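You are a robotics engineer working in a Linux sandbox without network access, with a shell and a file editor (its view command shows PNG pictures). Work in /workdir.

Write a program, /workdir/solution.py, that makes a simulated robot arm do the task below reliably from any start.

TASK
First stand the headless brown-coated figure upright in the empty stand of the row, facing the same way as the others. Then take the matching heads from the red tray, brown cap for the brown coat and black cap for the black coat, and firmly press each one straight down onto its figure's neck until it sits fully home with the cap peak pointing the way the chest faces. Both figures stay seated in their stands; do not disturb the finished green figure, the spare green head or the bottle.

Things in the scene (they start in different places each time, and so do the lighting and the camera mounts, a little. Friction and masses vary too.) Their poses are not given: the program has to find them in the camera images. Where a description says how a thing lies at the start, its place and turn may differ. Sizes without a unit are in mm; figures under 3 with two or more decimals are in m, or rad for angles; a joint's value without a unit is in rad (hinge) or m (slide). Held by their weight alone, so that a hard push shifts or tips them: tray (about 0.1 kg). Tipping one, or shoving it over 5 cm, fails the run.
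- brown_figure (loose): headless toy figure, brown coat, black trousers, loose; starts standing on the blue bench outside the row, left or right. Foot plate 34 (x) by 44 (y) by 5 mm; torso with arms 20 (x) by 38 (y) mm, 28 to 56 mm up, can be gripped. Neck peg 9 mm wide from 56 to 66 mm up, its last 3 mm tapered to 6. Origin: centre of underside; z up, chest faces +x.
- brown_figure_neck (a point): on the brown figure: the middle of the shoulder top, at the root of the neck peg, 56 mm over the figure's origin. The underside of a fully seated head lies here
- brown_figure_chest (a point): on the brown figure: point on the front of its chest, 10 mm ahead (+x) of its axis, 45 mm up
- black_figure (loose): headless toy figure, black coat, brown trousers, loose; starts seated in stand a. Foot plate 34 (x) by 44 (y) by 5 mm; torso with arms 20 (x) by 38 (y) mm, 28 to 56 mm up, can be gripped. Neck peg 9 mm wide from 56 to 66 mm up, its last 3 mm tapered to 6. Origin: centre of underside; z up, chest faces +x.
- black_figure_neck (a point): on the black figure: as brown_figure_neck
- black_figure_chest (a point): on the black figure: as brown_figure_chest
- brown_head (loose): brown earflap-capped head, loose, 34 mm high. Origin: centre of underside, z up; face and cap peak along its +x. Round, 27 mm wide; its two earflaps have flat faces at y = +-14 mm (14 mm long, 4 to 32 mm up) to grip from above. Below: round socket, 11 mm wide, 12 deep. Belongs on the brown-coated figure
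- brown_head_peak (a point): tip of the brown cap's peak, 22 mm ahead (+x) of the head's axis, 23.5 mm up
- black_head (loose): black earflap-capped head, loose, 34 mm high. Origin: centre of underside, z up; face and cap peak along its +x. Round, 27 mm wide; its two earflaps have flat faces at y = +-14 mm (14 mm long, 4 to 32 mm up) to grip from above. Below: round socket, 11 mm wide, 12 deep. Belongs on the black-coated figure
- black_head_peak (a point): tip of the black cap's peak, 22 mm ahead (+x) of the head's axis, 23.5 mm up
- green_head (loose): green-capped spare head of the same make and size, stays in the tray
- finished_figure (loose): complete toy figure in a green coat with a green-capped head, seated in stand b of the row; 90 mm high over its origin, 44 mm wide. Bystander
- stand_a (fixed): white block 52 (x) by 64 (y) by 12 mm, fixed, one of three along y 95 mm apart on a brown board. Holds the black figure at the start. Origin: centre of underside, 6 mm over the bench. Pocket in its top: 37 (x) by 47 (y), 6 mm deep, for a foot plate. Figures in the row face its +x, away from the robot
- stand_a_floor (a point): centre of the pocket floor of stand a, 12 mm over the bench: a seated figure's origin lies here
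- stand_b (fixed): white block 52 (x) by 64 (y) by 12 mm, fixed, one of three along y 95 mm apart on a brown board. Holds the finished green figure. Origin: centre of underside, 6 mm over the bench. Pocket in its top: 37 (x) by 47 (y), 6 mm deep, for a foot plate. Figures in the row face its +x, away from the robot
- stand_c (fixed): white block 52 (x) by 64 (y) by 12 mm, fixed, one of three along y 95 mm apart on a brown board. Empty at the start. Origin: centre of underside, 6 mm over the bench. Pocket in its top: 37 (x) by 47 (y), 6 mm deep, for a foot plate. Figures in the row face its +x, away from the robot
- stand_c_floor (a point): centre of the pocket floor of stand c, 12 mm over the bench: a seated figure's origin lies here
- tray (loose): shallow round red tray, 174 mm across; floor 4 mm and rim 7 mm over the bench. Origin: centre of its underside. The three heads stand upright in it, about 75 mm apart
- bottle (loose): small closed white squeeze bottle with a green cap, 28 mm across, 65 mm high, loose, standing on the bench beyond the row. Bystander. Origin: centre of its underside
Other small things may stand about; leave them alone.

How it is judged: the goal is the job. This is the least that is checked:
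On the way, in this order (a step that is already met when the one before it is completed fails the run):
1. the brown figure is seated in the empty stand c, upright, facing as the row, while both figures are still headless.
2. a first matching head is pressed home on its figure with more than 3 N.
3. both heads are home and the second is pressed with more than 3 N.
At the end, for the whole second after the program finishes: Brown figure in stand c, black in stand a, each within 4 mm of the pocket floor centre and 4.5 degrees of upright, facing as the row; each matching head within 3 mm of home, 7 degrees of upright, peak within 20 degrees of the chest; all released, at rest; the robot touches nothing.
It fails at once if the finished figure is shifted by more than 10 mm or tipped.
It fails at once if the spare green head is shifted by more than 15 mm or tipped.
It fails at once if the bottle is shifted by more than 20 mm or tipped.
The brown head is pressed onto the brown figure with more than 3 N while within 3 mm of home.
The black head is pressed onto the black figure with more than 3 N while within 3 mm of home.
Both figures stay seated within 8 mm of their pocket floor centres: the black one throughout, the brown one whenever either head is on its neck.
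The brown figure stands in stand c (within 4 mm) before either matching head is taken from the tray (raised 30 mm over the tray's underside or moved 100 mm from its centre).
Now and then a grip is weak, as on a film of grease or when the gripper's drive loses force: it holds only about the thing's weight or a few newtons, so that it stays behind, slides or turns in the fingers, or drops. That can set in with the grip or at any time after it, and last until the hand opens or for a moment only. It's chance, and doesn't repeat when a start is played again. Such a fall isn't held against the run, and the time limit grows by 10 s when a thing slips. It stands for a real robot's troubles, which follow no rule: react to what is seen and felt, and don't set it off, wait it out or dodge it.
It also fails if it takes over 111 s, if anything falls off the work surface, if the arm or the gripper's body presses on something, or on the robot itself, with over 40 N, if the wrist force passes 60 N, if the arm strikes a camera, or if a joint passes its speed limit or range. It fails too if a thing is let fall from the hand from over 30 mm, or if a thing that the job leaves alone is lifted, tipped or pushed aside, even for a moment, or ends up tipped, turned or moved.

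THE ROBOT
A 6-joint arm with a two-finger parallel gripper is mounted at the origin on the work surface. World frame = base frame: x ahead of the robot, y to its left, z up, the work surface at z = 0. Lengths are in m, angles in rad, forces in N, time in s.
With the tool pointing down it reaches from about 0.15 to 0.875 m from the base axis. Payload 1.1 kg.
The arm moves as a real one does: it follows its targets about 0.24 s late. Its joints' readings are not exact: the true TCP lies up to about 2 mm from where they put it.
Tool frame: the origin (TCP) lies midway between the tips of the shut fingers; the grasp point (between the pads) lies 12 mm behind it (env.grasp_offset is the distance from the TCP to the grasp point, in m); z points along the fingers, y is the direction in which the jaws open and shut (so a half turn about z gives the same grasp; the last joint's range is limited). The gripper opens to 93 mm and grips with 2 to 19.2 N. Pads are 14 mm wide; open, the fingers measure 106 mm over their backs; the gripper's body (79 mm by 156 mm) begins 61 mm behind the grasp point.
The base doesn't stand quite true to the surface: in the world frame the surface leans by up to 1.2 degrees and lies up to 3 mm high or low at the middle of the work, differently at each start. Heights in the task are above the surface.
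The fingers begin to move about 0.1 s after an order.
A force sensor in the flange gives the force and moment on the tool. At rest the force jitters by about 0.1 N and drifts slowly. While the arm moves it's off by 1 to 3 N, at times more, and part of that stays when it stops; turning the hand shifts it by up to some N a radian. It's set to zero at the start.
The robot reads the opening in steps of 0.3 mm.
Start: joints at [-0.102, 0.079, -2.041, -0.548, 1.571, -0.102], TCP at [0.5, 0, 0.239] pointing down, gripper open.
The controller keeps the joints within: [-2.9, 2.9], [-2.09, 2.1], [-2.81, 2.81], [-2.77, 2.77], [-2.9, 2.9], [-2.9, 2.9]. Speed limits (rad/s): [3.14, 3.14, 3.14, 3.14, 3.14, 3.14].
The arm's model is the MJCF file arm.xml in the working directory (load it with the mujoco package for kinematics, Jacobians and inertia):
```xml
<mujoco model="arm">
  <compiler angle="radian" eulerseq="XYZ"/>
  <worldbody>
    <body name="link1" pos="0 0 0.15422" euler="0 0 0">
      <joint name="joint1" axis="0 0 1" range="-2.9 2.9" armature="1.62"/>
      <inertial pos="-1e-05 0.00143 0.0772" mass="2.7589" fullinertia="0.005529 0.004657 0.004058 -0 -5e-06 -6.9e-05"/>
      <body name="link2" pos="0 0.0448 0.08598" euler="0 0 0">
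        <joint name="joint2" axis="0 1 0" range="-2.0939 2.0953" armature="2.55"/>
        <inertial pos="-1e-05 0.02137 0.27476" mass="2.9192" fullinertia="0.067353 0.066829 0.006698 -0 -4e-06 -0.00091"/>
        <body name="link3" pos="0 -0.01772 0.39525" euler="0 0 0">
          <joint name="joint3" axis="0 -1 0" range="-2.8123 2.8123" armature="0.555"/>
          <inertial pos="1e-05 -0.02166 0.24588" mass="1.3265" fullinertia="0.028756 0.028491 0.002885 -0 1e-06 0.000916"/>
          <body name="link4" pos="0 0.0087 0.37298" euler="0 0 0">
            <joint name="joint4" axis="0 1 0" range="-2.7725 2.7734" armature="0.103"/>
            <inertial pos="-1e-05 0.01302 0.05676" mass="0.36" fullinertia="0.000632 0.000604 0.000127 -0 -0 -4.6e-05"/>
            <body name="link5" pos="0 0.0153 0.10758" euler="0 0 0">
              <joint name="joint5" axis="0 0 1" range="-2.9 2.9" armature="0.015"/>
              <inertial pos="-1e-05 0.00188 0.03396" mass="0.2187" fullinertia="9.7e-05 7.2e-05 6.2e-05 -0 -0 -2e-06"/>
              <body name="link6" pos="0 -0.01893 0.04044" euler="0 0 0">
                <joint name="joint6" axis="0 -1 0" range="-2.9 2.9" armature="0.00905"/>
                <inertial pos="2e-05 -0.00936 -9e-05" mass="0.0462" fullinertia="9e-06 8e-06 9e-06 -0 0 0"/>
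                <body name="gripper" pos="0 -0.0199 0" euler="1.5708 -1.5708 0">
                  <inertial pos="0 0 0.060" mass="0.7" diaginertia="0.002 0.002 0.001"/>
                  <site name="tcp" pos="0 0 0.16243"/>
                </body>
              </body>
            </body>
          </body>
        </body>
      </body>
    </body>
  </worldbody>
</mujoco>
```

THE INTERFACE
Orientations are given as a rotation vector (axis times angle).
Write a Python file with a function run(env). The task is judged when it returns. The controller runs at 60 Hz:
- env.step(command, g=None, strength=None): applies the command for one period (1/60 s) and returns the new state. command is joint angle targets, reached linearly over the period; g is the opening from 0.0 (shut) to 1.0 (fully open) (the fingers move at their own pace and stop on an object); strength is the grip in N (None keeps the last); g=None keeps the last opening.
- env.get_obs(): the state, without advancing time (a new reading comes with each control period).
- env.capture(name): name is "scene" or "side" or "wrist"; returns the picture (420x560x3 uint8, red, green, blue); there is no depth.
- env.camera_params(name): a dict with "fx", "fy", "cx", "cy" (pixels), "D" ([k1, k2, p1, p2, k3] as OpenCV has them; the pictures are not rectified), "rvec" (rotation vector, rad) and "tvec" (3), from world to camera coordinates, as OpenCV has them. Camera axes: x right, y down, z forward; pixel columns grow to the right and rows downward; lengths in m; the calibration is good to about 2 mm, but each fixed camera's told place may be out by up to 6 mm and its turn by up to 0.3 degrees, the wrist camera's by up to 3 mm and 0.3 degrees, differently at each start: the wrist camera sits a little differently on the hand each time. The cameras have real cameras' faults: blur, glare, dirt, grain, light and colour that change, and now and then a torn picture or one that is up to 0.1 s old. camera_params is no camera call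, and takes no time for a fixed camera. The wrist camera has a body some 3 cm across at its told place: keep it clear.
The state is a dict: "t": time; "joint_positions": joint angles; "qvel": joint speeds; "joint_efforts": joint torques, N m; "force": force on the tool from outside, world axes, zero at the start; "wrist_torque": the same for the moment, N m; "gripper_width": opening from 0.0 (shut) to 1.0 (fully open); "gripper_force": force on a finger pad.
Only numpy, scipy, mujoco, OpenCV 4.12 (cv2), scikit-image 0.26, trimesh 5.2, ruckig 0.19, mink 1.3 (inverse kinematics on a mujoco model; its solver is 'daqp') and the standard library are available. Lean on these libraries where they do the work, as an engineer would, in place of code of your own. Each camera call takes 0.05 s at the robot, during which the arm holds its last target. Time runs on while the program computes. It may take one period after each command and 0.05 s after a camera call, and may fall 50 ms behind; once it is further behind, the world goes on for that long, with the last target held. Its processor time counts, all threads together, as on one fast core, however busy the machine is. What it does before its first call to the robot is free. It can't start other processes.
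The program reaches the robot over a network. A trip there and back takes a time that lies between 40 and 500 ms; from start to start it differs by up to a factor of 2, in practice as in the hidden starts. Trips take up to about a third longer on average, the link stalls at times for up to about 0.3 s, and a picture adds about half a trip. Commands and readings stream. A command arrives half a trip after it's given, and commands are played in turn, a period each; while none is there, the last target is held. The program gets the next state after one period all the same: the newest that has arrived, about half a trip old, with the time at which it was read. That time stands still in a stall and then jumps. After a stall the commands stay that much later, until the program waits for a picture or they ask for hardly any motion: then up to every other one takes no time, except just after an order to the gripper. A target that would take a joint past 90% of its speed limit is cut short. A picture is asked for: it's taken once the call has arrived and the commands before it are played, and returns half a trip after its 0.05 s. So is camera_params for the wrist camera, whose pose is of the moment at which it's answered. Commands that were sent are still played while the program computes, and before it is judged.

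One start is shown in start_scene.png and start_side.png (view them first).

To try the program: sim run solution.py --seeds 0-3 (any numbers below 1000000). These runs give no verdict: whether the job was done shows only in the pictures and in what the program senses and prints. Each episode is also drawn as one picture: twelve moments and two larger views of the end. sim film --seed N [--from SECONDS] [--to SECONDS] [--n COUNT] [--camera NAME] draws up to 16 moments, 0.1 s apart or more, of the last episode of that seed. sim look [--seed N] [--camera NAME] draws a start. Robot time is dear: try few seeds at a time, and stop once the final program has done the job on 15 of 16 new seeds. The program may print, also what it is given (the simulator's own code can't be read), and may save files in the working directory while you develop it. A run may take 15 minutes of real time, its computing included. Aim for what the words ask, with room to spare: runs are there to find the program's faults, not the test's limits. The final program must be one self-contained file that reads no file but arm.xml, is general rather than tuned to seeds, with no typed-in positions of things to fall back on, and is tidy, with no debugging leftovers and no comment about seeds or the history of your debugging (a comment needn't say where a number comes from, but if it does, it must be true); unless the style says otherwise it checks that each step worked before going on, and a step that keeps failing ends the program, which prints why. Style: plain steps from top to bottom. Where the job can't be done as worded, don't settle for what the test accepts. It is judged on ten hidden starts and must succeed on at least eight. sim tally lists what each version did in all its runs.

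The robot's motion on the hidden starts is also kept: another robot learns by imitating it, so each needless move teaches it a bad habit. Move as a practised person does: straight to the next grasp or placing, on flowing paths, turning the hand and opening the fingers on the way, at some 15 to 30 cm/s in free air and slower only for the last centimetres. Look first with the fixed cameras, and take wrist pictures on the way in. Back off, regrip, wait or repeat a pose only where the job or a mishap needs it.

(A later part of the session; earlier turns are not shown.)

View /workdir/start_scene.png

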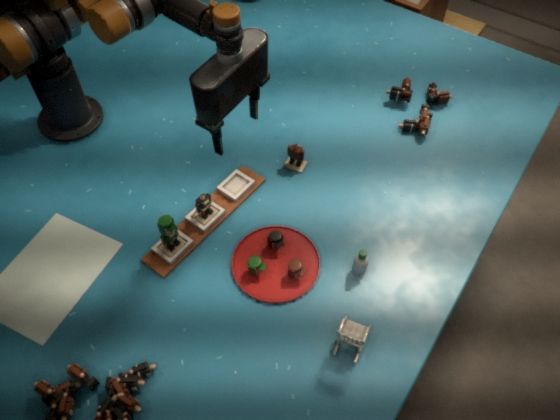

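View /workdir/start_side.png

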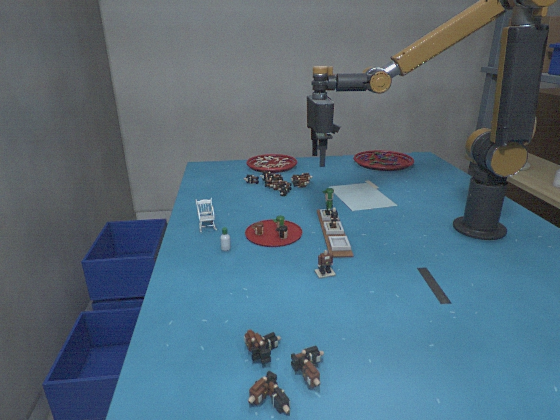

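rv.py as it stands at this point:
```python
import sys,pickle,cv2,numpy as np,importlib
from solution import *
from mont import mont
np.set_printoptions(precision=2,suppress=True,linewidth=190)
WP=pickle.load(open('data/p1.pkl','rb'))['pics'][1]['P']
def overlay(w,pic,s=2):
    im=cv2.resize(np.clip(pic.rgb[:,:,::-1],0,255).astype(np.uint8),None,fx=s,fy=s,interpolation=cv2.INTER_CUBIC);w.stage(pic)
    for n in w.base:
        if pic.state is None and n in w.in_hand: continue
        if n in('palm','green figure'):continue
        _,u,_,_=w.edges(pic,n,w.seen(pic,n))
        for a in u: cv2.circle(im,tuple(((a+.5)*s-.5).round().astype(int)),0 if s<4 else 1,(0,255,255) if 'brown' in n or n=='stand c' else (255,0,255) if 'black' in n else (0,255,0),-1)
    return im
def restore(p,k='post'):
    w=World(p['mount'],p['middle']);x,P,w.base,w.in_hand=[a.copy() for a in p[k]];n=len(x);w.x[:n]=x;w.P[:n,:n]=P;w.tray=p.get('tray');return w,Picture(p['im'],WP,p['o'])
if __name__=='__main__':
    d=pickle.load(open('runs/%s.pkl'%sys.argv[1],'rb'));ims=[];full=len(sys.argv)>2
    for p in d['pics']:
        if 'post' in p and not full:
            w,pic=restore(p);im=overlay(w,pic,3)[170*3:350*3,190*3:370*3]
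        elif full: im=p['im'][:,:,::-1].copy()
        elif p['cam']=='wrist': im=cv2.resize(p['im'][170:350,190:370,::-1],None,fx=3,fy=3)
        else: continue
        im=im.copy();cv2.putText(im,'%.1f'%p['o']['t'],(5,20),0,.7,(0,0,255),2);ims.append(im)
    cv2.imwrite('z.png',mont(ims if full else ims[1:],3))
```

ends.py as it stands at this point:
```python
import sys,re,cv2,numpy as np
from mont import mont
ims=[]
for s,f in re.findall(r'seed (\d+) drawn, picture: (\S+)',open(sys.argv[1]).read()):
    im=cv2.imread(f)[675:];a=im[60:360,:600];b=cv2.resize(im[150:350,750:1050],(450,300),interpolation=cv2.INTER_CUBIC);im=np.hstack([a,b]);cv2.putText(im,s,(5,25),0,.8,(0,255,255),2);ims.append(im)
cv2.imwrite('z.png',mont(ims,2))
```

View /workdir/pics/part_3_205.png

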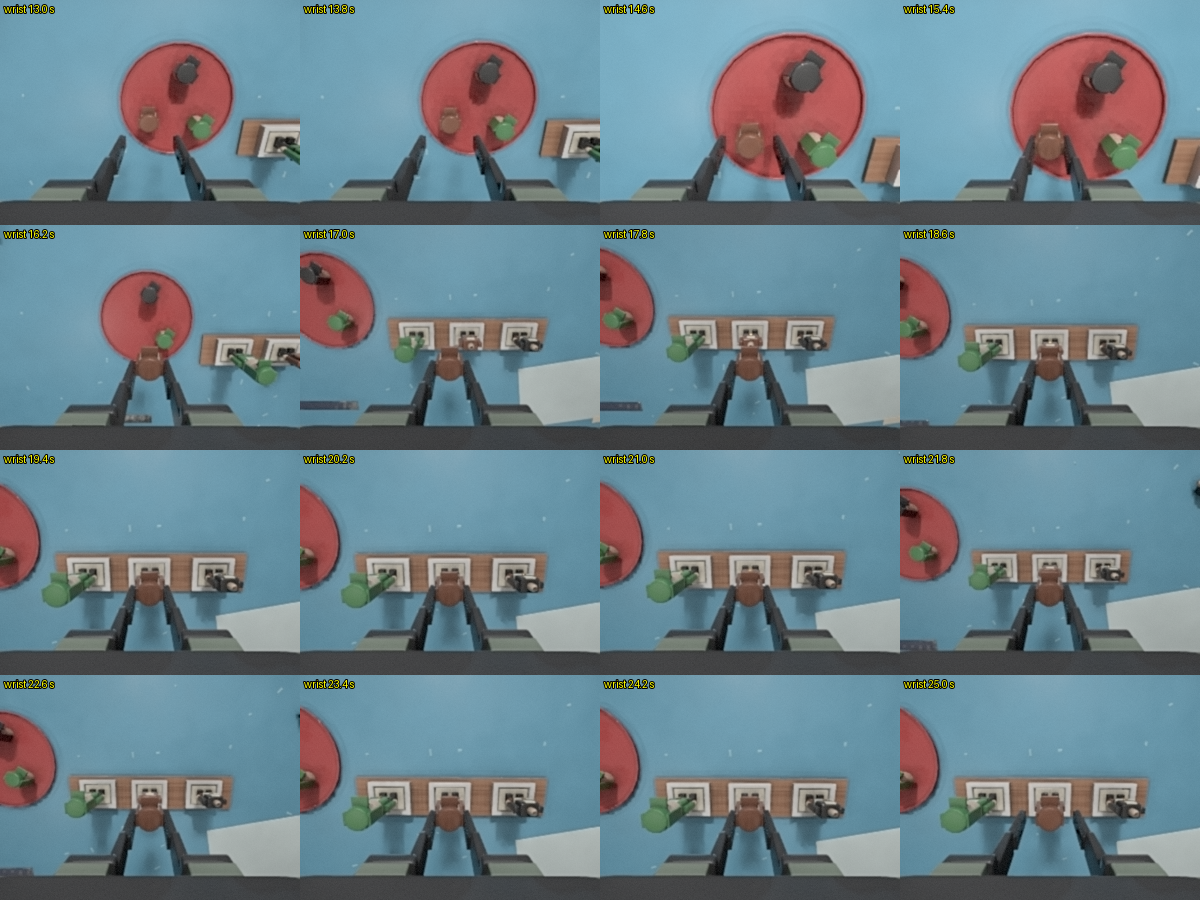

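```bash
cd /workdir && cat devtail.py; cat solution.py devtail.py > dev.py && sim run dev.py --seeds 205; ls -t runs | head -1
```

```text


# ---- development recorder
import pickle, time
_run = run
REC = dict(steps=[], pics=[], ev=[])
class _Env:
    def __init__(s, e): s.e = e
    def __getattr__(s, k): return getattr(s.e, k)
    def step(s, q, g=None, st=None):
        o = s.e.step(q, g, st); REC['steps'].append((np.array(q), g, o)); return o
    def capture(s, n):
        im = s.e.capture(n); REC['pics'].append(dict(cam=n, im=im, o=s.e.get_obs(), P=s.e.camera_params(n) if n != 'wrist' else None)); return im
_E = [None]
def _t(): return _E[0].get_obs()['t']
def _p(*a): print('%5.1f' % _t(), *a)
np.set_printoptions(precision=2, suppress=True, linewidth=170)
_refine = World.refine
def _ref(w, pic, names, *a):
    b = {n: w.where(n) for n in names}; x0 = w.x[:15].copy()
    pre = (w.x.copy(), w.P.copy(), dict(w.base), set(w.in_hand))
    _refine(w, pic, names, *a)
    r = [p for p in REC['pics'] if p['cam'] == 'wrist'][-1]
    r.update(pre=pre, post=(w.x.copy(), w.P.copy(), dict(w.base), set(w.in_hand)), names=list(names), tray=w.tray, mount=w.told_mount, middle=w.middle)
    n = list(names)[0]
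    if n in PARTS: _p('  see', n, 'd', (w.where(n) - b[n])[:3, 3], '%.1fdeg' % np.degrees(angle_between(w.where(n), b[n])), 'sc %.2f' % w.score(pic, n), 'n', len(names), 'bench %.1f' % w.x[12])
World.refine = _ref
_press = Arm.press
def _pr(arm, home, f):
    i = len(REC['steps']); z = np.mean(arm.forces, 0); c = (home - arm.commanded())[:2, 3]; r = _press(arm, home, f)
    F = np.array([s[2]['force'] for s in REC['steps'][i:]]) - z; REC['ev'].append(('press', i, len(REC['steps']), home, arm.world.x.copy()))
    _p('  press corr', c, 'met %.2f firm %s end %.2f' % (*r, arm.measured()[2, 3] - home[2, 3]), 'Fmax', abs(F).max(0), 'T %.1f' % (len(F) / 60)); return r
Arm.press = _pr
_close = Arm.close
def _cl(arm):
    r = _close(arm); _p('  grip w %.1f F %.1f q6 %.2f' % (arm.width(), arm.state['gripper_force'], arm.joints[5])); return r
Arm.close = _cl
def run(env):
    _E[0] = env; name = 'runs/%d.pkl' % (time.time_ns() // 10**6 % 10**9)
    try: _run(_Env(env))
    finally:
        _p('end', name); pickle.dump(REC, open(name, 'wb'))
_wf = weigh_facing
def weigh_facing(w, pic, k):
    _wf(w, pic, k); _p('  facing %.2f' % (w.facing @ w.where('brown figure')[:3, 0]))
_fa = find_again
def find_again(arm, name, spot, close):
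    _p('  find', name, spot[:3, 3], close); _fa(arm, name, spot, close); _p('  found', arm.world.where(name)[:3, 3], 'up', arm.world.where(name)[2, :3])
_br = best_rest
def best_rest(w, pic, name, spots):
    f = _br(w, pic, name, spots); _p('  rest', np.array(spots)[:, :2].round().ravel(), '%.2f' % f.score, f.pose[:3, 3], f.pose[2, :3]); return f
_pl = plan_righting
def plan_righting(arm, name):
    r = _pl(arm, name); _p('  plan', to_vector(r[0]), to_vector(r[1]), r[2]); return r
DROPS = {}
_follow = Arm.follow
def _fo(arm, path):
    held = [n for n in arm.world.in_hand if n in DROPS]
    if held and arm.holding and len(path) > 60:
        u = DROPS.pop(held[0]); i = len(REC['steps']) + int(u * len(path)); DROPS['at'] = (i, i + 9, (arm.width() + 6) / 93)
    _follow(arm, path)
Arm.follow = _fo
_step = _Env.step
def _st(s, q, g=None, st=None):
    a, b, w = DROPS.get('at', (0, 0, 0))
    return _step(s, q, w if a <= len(REC['steps']) < b else g, st)
_Env.step = _st
seed 205: ran (39.4 s, 1.58 s of it while the program computed)
  peaks (forces smoothed over 0.04 s; joint_speed as a share of its limit): {'wrist_N': 29.87, 'joint_speed': 0.71}
  printed:
      1.0   facing 0.73
      3.1   see brown figure d [ 0.2   0.27 -0.05] 0.5deg sc 0.58 n 5 bench -1.2
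      3.1   facing 2.63
      4.5   grip w 19.9 F 15.0 q6 1.17
      8.0   see brown figure d [-0.5  -0.03 -0.76] 0.9deg sc 0.41 n 6 bench -0.5
      9.9   press corr [-0.6   0.89] met 2.82 firm True end 2.77 Fmax [12.2   4.38 24.54] T 1.8
     10.6   see brown figure d [0.23 0.32 0.  ] 0.3deg sc 0.30 n 6 bench -0.4
    the brown figure is home
     13.5   see brown head d [ 1.2   0.13 -0.02] 0.7deg sc 0.45 n 5 bench -0.1
     15.0   grip w 27.8 F 15.0 q6 0.39
    the brown head is not in the fingers; looking for it
     16.2   find brown head [483.78 223.36  18.99] True
     18.2   rest [480. 224. 472. 156.] 0.47 [484.23 223.78   4.  ] [0. 0. 1.]
     18.2   see brown head d [-0.19 -0.67  0.  ] 1.2deg sc 0.47 n 5 bench -0.1
     18.2   found [484.04 223.11   4.  ] up [0. 0. 1.]
     19.1   see brown head d [-0.16  0.1   0.  ] 0.1deg sc 0.49 n 5 bench -0.1
     20.6   grip w 27.8 F 15.0 q6 0.39
     23.2   see brown head d [-0.11  0.01 -0.56] 0.3deg sc 0.49 n 9 bench -0.2
     25.6   press corr [ 0.03 -0.13] met 0.26 firm True end 0.24 Fmax [1.94 1.07 8.84] T 2.3
     26.4   see brown head d [ 0.86 -0.53  0.01] 0.2deg sc 0.45 n 7 bench -0.2
    the brown head is home
     28.9   see black head d [ 0.06  0.01 -0.01] 0.1deg sc 0.64 n 4 bench -0.1
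     30.4   grip w 27.8 F 15.0 q6 0.85
     33.4   see black head d [ 0.11  0.02 -0.13] 0.4deg sc 0.38 n 7 bench -0.2
     36.1   press corr [-0.24 -0.01] met -0.87 firm True end -0.89 Fmax [2.18 1.24 9.36] T 2.6
     36.8   see black head d [ 1.31 -0.74 -0.01] 0.5deg sc 0.45 n 7 bench -0.2
    the black head is home
     37.9 end runs/224290610.pkl
seed 205 drawn, picture: /workdir/pics/film_76_205.png
1 run
224290610.pkl
```

```bash
cd /workdir && python rv.py 224290610 && python - <<'E'
from rv import *
d=pickle.load(open('runs/224290610.pkl','rb'))
_,i,j,home,x=d['ev'][0]
w,_=restore([p for p in d['pics'] if 'post' in p][2]);w.x=x
z=d['steps'][i][2]['force']
for q,g,o in d['steps'][i+50:j+50:3]:
    print('%.2f'%o['t'],(w.hand({'joint_positions':q})-home)[:3,3],(w.hand(o)-home)[:3,3],np.array(o['force'])-z,np.array(o['wrist_torque']),'%.1f'%(o['gripper_width']*93),'%.1f'%o['gripper_force'])
print(home, x[:15])
E
```

View /workdir/z.png

```text
8.91 [-0.    0.   12.11] [ 0.34  0.13 38.49] [0.01 0.08 0.42] [ 0.    0.03 -0.03] 19.9 15.0
8.96 [-0.    0.    9.67] [ 0.25  0.1  35.2 ] [1.31 0.25 0.35] [ 0.    0.03 -0.02] 19.9 15.0
9.01 [-0.    0.    7.56] [ 0.18  0.07 31.8 ] [ 1.03  0.31 -0.19] [ 0.01  0.02 -0.03] 19.9 15.0
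9.06 [-0.    0.    5.76] [ 0.13  0.04 28.38] [ 0.7  -0.64  0.26] [-0.    0.03 -0.02] 19.9 15.0
9.08 [-0.    0.    4.26] [ 0.1   0.04 26.68] [0.74 0.12 0.25] [ 0.01  0.03 -0.02] 19.9 15.0
9.16 [-0.    0.    3.05] [ 0.05  0.02 21.74] [0.07 0.32 0.62] [ 0.02  0.03 -0.02] 19.9 15.0
9.21 [-0.    0.    2.11] [ 0.02  0.01 18.65] [ 0.09 -0.26  0.25] [ 0.    0.02 -0.02] 19.9 15.0
9.25 [-0.    0.    1.39] [ 0.01  0.01 16.24] [-0.26  0.08  0.48] [ 0.    0.03 -0.03] 19.9 15.0
9.30 [-0.    0.    0.87] [-0.01  0.01 13.57] [-0.13  0.25 -0.18] [ 0.    0.03 -0.03] 19.9 15.0
9.35 [-0.   0.   0.5] [-0.02  0.01 11.16] [ 0.12  0.13 -0.08] [ 0.01  0.03 -0.04] 19.9 15.0
9.40 [ 0.   -0.    0.27] [-0.02  0.01  9.04] [0.18 0.24 0.33] [-0.    0.03 -0.05] 19.9 15.0
9.46 [-0.    0.    0.13] [-0.02  0.01  6.92] [0.33 0.73 0.05] [ 0.02  0.03 -0.02] 19.9 15.0
9.51 [ 0.   -0.    0.05] [-0.01  0.    5.4 ] [ 0.54  0.63 -0.21] [ 0.02  0.03 -0.04] 19.9 15.0
9.56 [-0.    0.    0.02] [-0.    0.    4.15] [ 0.35  0.49 -0.09] [ 0.01  0.02 -0.03] 19.9 15.0
9.61 [-0. -0.  0.] [ 0.01 -0.    3.13] [ 0.26  0.59 -0.07] [ 0.02  0.02 -0.04] 19.9 15.0
9.63 [-0.  0.  0.] [ 0.25 -0.03  2.91] [-1.03  1.42  5.07] [ 0.06  0.19 -0.05] 19.9 15.0
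9.71 [ 0. -0.  0.] [ 0.94 -0.24  2.82] [-6.47  3.03 16.33] [ 0.43  1.3  -0.1 ] 19.9 15.0
9.76 [ 0. -0.  0.] [ 1.04 -0.27  2.8 ] [-8.66  3.7  19.21] [ 0.56  1.73 -0.1 ] 19.9 15.0
9.81 [-0. -0.  0.] [ 1.07 -0.27  2.78] [-10.99   4.2   22.88] [ 0.71  2.16 -0.11] 19.9 15.0
9.86 [-0. -0.  0.] [ 1.13 -0.3   2.77] [-11.88   4.44  24.47] [ 0.74  2.31 -0.1 ] 19.9 15.1
9.91 [ 0.18 -0.05  0.11] [ 1.14 -0.3   2.76] [-12.48   4.72  25.81] [ 0.79  2.45 -0.12] 19.9 15.1
9.95 [ 0.75 -0.2   0.66] [ 1.17 -0.31  2.75] [-11.94   4.48  25.16] [ 0.72  2.33 -0.11] 19.9 15.1
10.00 [ 1.12 -0.29  1.54] [ 1.21 -0.32  2.75] [-13.23   4.96  27.05] [ 0.83  2.59 -0.11] 19.9 15.1
10.05 [ 1.13 -0.3   2.34] [ 1.2  -0.32  2.75] [-13.04   4.98  26.85] [ 0.81  2.55 -0.11] 19.9 15.1
10.11 [ 1.13 -0.3   2.73] [ 1.18 -0.32  2.63] [-0.65  0.84  2.64] [ 0.06  0.11 -0.03] 20.2 0.2
10.16 [ 1.13 -0.3   2.77] [ 0.59 -0.2   1.49] [ 0.46 -0.27  0.5 ] [-0.04  0.02 -0.03] 28.1 0.0
10.21 [ 1.13 -0.3   2.77] [ 0.26 -0.06  0.71] [0.87 0.68 0.83] [ 0.04  0.02 -0.03] 36.9 0.0
10.24 [ 1.13 -0.3   2.77] [ 0.15 -0.04  0.49] [0.52 0.55 0.56] [ 0.03  0.03 -0.03] 39.4 0.0
10.60 [ 1.13 -0.3   2.78] [ 0.76 -0.23  1.93] [0.43 0.53 0.35] [ 0.01  0.01 -0.03] 42.0 0.0
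10.65 [ 1.13 -0.3   3.42] [ 0.81 -0.25  2.14] [0.25 0.56 0.1 ] [ 0.03  0.   -0.04] 42.0 0.0
10.68 [ 1.13 -0.29  5.81] [ 0.84 -0.26  2.25] [0.26 0.59 0.08] [ 0.03  0.01 -0.05] 42.0 0.0
10.73 [ 1.13 -0.29 10.47] [ 0.87 -0.27  2.37] [0.2  0.44 0.1 ] [ 0.02  0.02 -0.04] 42.0 0.0
10.79 [ 1.13 -0.28 17.31] [ 0.89 -0.27  2.47] [0.36 0.64 0.41] [ 0.03  0.01 -0.02] 42.0 0.0
10.85 [ 1.16 -0.09 25.83] [ 0.89 -0.27  2.56] [0.41 0.5  0.03] [ 0.02  0.02 -0.02] 45.1 0.0
10.89 [ 1.26  0.52 35.23] [ 0.82 -0.25  2.71] [ 0.46  0.3  -0.22] [ 0.02  0.03 -0.03] 48.0 0.0
10.94 [ 1.49  1.76 44.58] [ 0.65 -0.2   3.31] [ 0.02  0.68 -0.44] [ 0.03  0.01 -0.04] 49.2 0.0
[[  0.05   1.     0.   426.22]
 [  1.    -0.05   0.01 -76.98]
 [  0.01   0.    -1.    46.84]
 [  0.     0.     0.     1.  ]] [ 1.38  2.96  0.66  0.    0.   -0.   -0.   -0.    0.   -0.    0.   -0.   -0.51  0.    0.  ]
```

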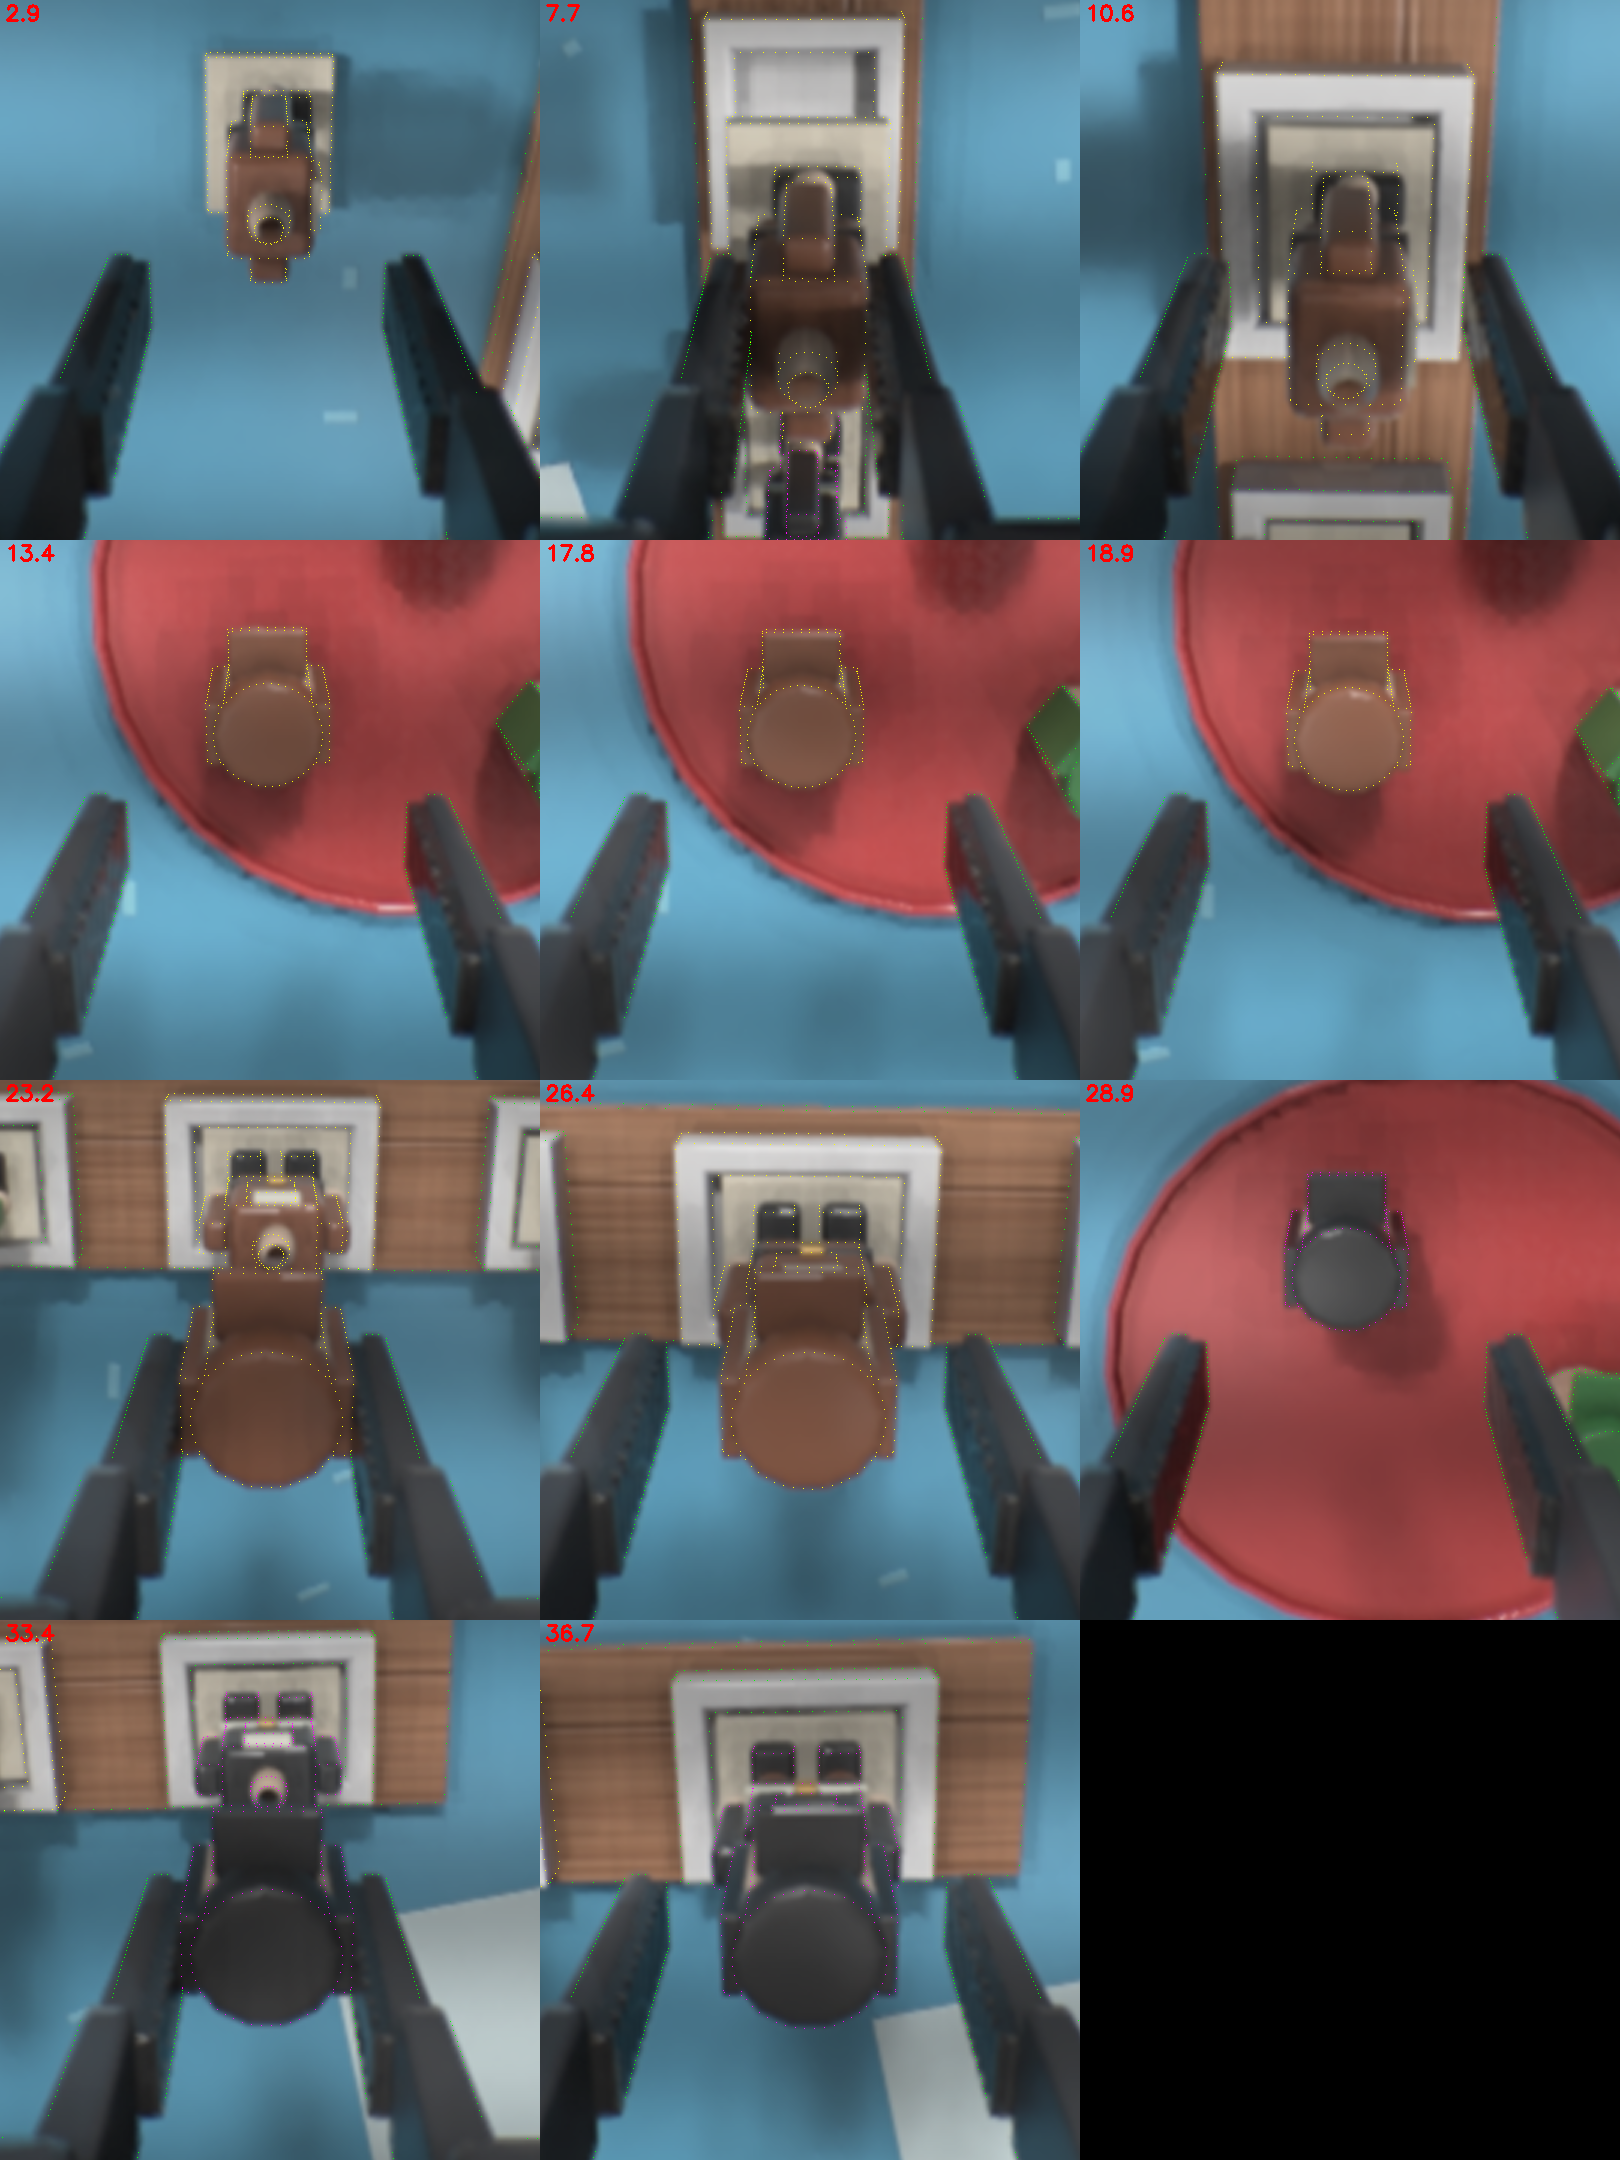

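```bash
cd /workdir && cmp solution.py v2.py && sim run solution.py --seeds 208-215 | tee f.txt && python ends.py f.txt
```

View /workdir/z.png

```text
seed 208: ran (45.08 s, 1.18 s of it while the program computed)
  peaks (forces smoothed over 0.04 s; joint_speed as a share of its limit): {'wrist_N': 10.94, 'joint_speed': 0.71}
  printed:
    the brown figure is home
    the black head is home
    the brown head is home
seed 209: ran (34.24 s, 0.71 s of it while the program computed)
  peaks (forces smoothed over 0.04 s; joint_speed as a share of its limit): {'wrist_N': 8.3, 'joint_speed': 0.69}
  printed:
    the brown figure is home
    the black head is home
    the brown head is home
seed 210: ran (32.63 s, 0.83 s of it while the program computed)
  peaks (forces smoothed over 0.04 s; joint_speed as a share of its limit): {'wrist_N': 10.9, 'joint_speed': 0.54}
  printed:
    the brown figure is home
    the black head is home
    the brown head is home
seed 211: ran (33.19 s, 1.18 s of it while the program computed)
  peaks (forces smoothed over 0.04 s; joint_speed as a share of its limit): {'wrist_N': 11.34, 'joint_speed': 0.69}
  printed:
    the brown figure is home
    the brown head is home
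    the black head is home
seed 212: ran (34.87 s, 1.01 s of it while the program computed)
  peaks (forces smoothed over 0.04 s; joint_speed as a share of its limit): {'wrist_N': 8.72, 'joint_speed': 0.72}
  printed:
    the brown figure is home
    the black head is home
    the brown head is home
seed 213: ran (31.67 s, 1.07 s of it while the program computed)
  peaks (forces smoothed over 0.04 s; joint_speed as a share of its limit): {'wrist_N': 9.94, 'joint_speed': 0.58}
  printed:
    the brown figure is home
    the black head is home
    the brown head is home
seed 214: ran (46.62 s, 2.44 s of it while the program computed)
  peaks (forces smoothed over 0.04 s; joint_speed as a share of its limit): {'wrist_N': 10.26, 'joint_speed': 0.71}
  printed:
    the brown figure is not in the fingers; looking for it
    the brown figure is not in the fingers; looking for it
    the brown figure is home
    the brown head is home
    the black head is home
seed 215: ran (47.11 s, 3.39 s of it while the program computed)
  peaks (forces smoothed over 0.04 s; joint_speed as a share of its limit): {'wrist_N': 9.71, 'joint_speed': 0.55}
  printed:
    the brown figure is not in the fingers; looking for it
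    the brown figure is not in the fingers; looking for it
    the brown figure is home
    the brown head is home
    the black head is home
seed 208 drawn, picture: /workdir/pics/film_84_208.png
seed 209 drawn, picture: /workdir/pics/film_84_209.png
seed 210 drawn, picture: /workdir/pics/film_84_210.png
seed 211 drawn, picture: /workdir/pics/film_84_211.png
seed 212 drawn, picture: /workdir/pics/film_84_212.png
seed 213 drawn, picture: /workdir/pics/film_84_213.png
seed 214 drawn, picture: /workdir/pics/film_84_214.png
seed 215 drawn, picture: /workdir/pics/film_84_215.png
8 run
```

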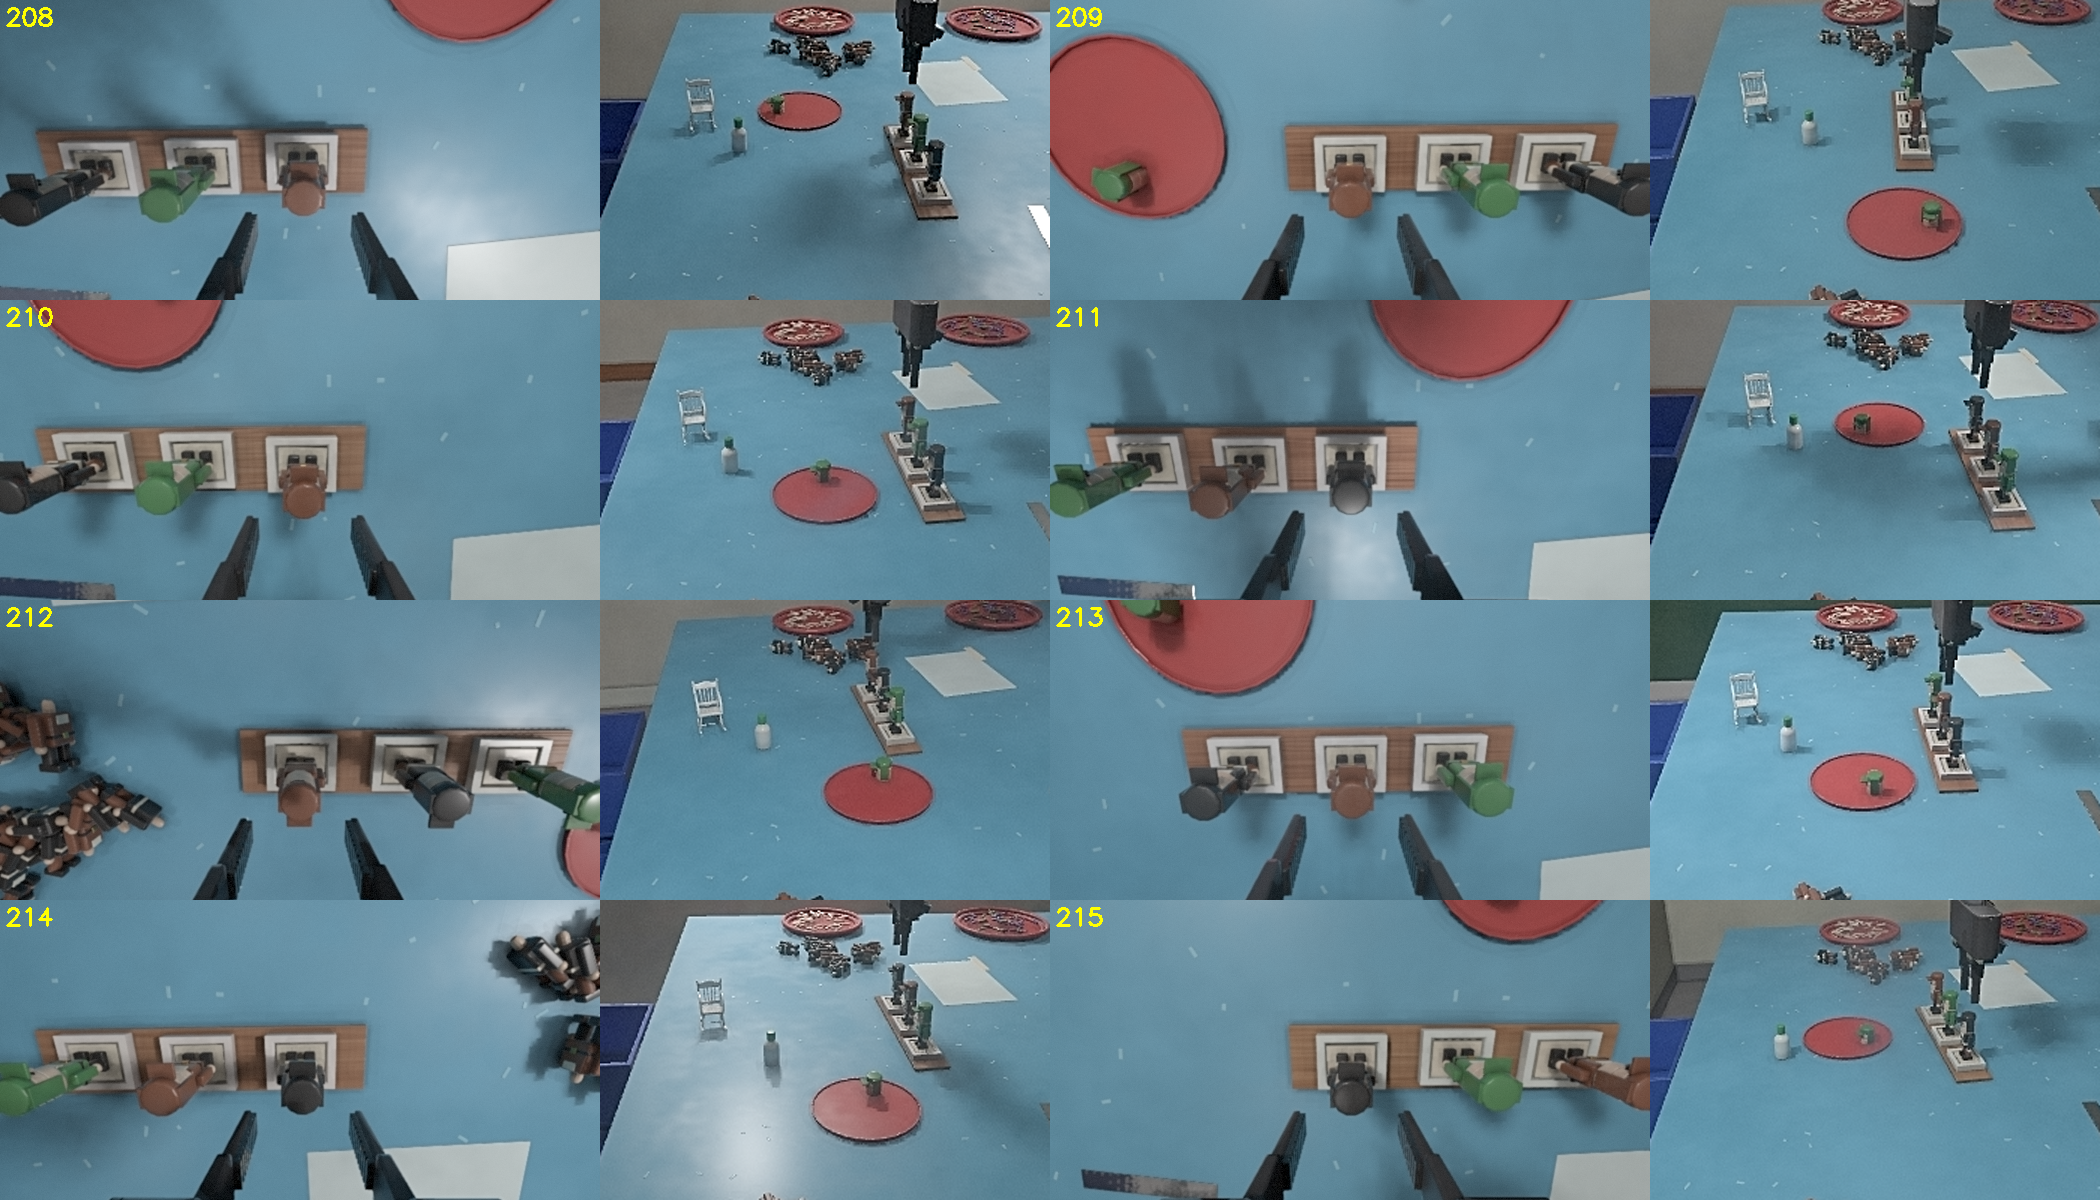

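```bash
cd /workdir && sim film --seed 214 --from 2 --to 19 --n 16 --camera wrist; sim film --seed 215 --from 2 --to 20 --n 16 --camera wrist; sim film --seed 208 --from 12 --to 42 --n 16 --camera wrist; python - <<'E'
import glob,os,cv2,numpy as np
f=sorted(glob.glob('pics/part_*'),key=os.path.getmtime)[-3:];print(f)
cv2.imwrite('z.png',np.vstack([cv2.imread(a) for a in f[:2]]));cv2.imwrite('z2.png',cv2.imread(f[2]))
E
sim tally | tail -20; python -m pyflakes solution.py; grep -n -i "seed\|debug\|TODO" solution.py; awk 'length>120' solution.py | wc -l
```

View /workdir/z.png

View /workdir/z2.png

```text
picture: /workdir/pics/part_4_214.png
picture: /workdir/pics/part_5_215.png
picture: /workdir/pics/part_6_208.png
['pics/part_4_214.png', 'pics/part_5_215.png', 'pics/part_6_208.png']
versions 1-3: 28 runs
version 4, dev.py: 10 runs, on seeds 0-9; peak wrist force 23 N, highest fall 0 mm, largest shift of a thing to be left alone 0 mm
version 5, d1.py: 1 runs, on seeds 3; peak wrist force 2 N, highest fall 0 mm, largest shift of a thing to be left alone 0 mm
version 6, d2.py: 1 runs, on seeds 6; peak wrist force 2 N, highest fall 0 mm, largest shift of a thing to be left alone 0 mm
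version 7, d1.py: 1 runs, on seeds 3; peak wrist force 10 N, highest fall 71 mm, largest shift of a thing to be left alone 0 mm
version 8, d2.py: 1 runs, on seeds 6; peak wrist force 27 N, highest fall 68 mm, largest shift of a thing to be left alone 0 mm
version 9, d1.py: 1 runs, on seeds 7; peak wrist force 11 N, highest fall 35 mm, largest shift of a thing to be left alone 4 mm
version 10, d2.py: 2 runs, on seeds 10-11; peak wrist force 10 N, highest fall 86 mm, largest shift of a thing to be left alone 0 mm
version 11, dev.py: 4 runs, on seeds 18-21; peak wrist force 10 N, highest fall 0 mm, largest shift of a thing to be left alone 0 mm
version 12, solution.py: 16 runs, on seeds 100-115; peak wrist force 16 N, highest fall 0 mm, largest shift of a thing to be left alone 0 mm
version 13, dev.py: 1 runs, on seeds 103; peak wrist force 9 N, highest fall 0 mm, largest shift of a thing to be left alone 0 mm
version 14, solution.py as it stands: 17 runs, on seeds 109,200-215; peak wrist force 31 N, highest fall 0 mm, largest shift of a thing to be left alone 0 mm
version 15, dev.py: 1 runs, on seeds 205; peak wrist force 30 N, highest fall 0 mm, largest shift of a thing to be left alone 0 mm
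0
```

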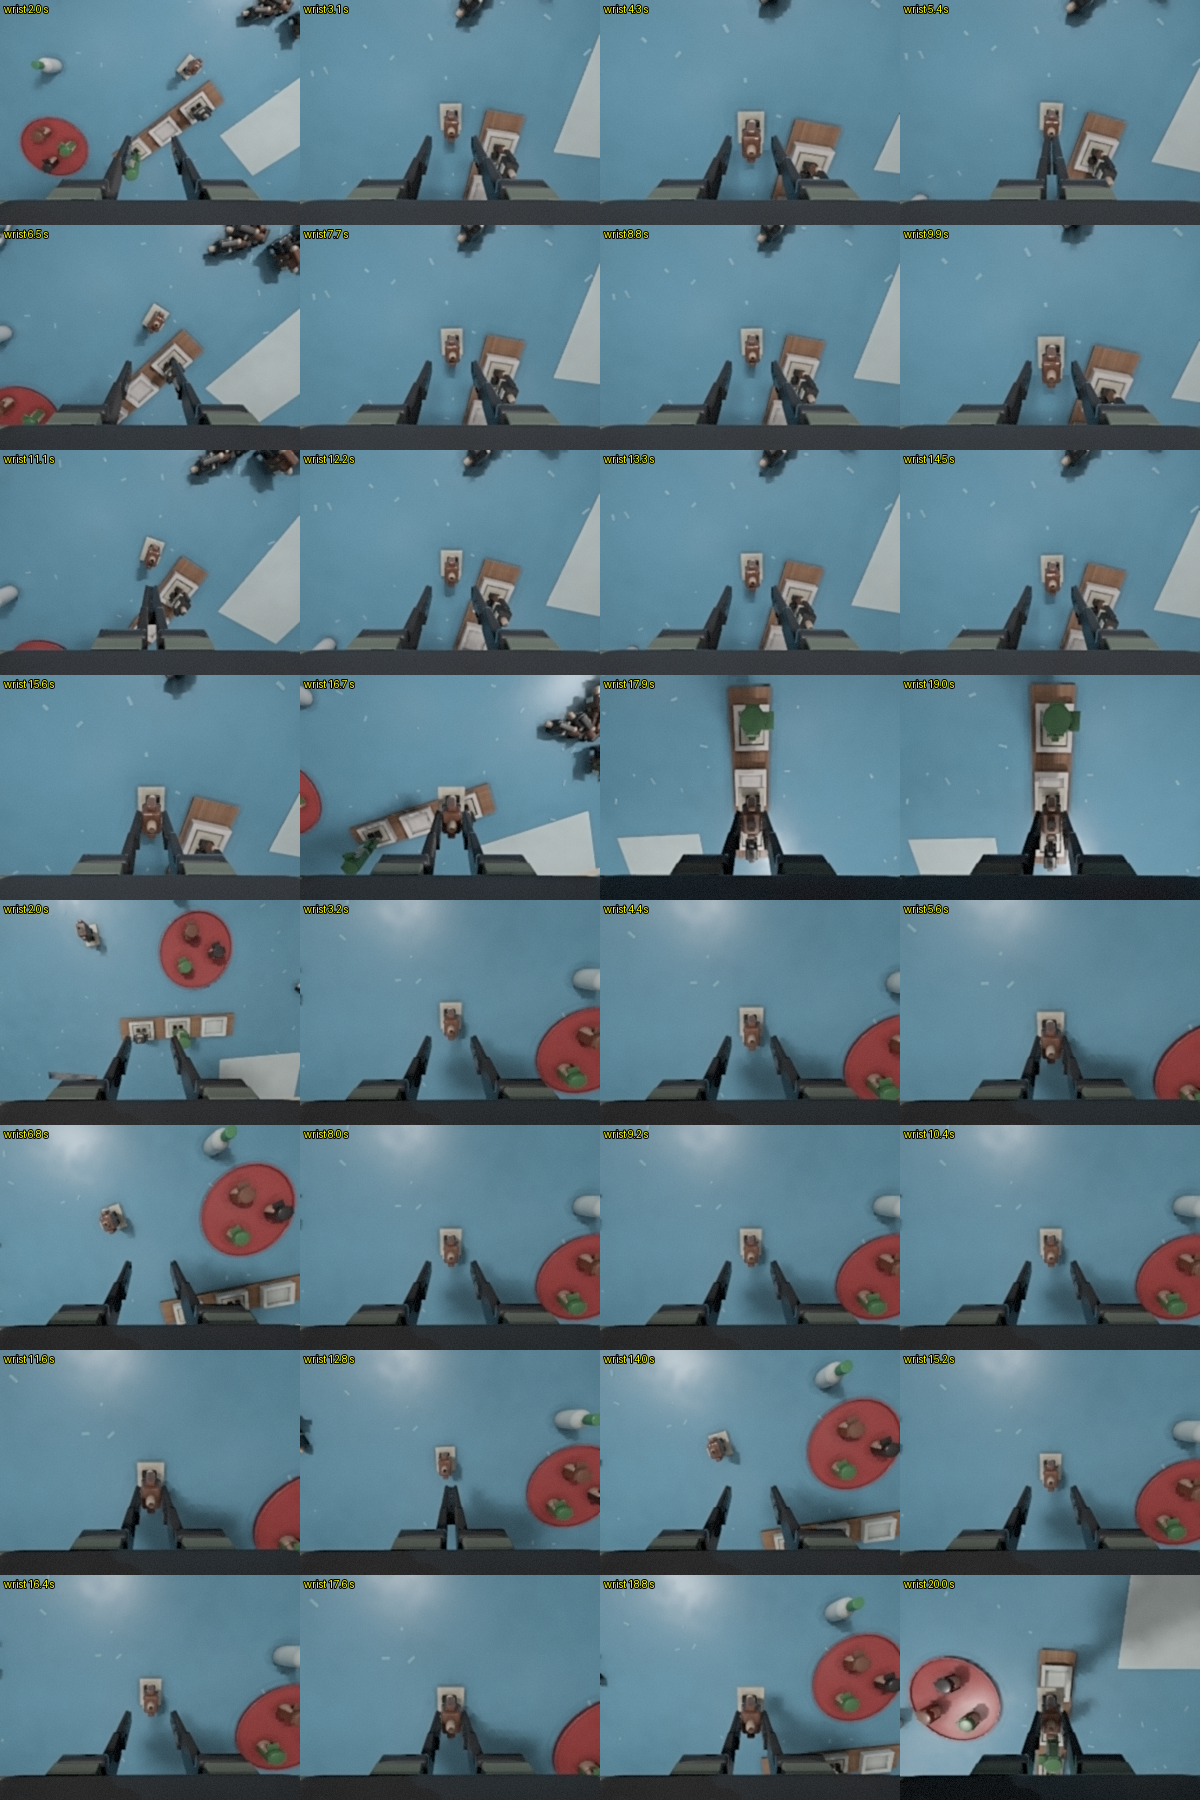

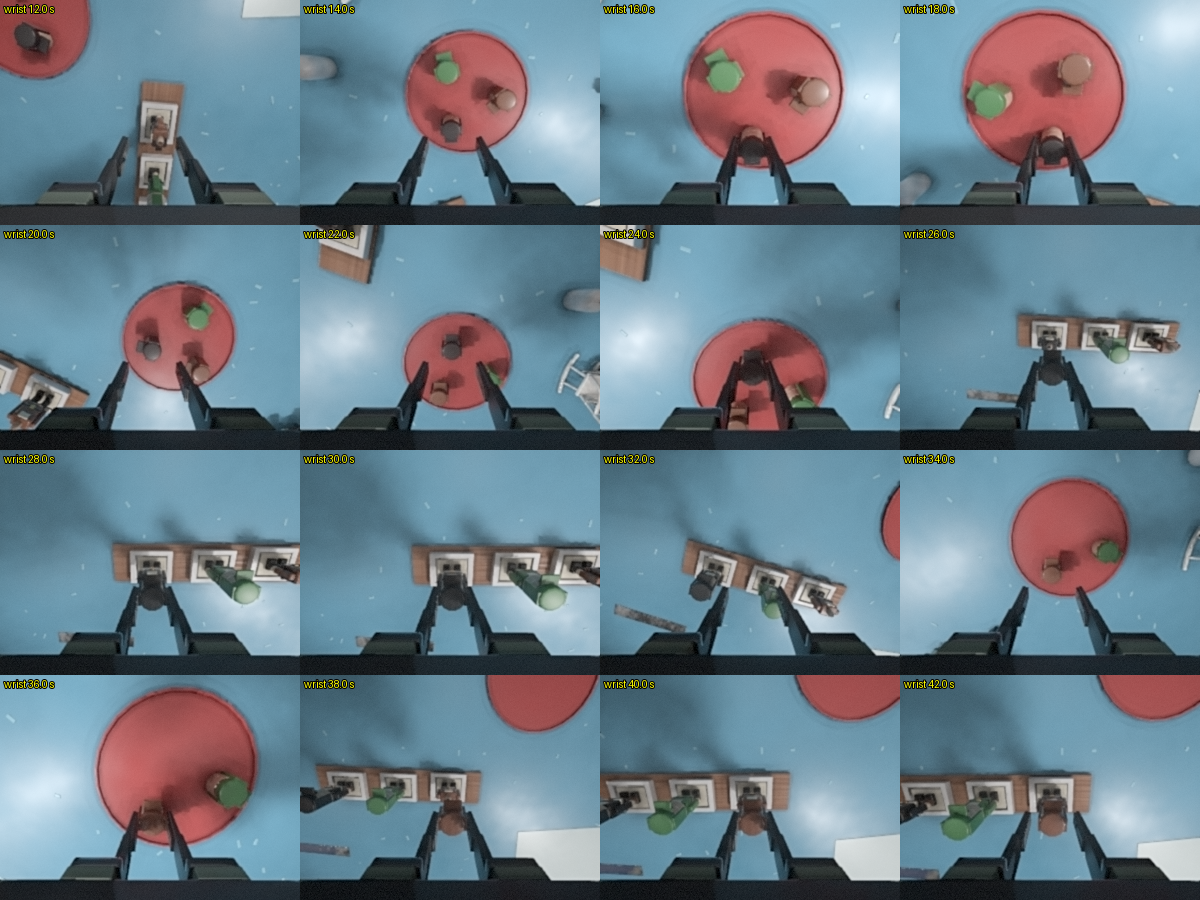

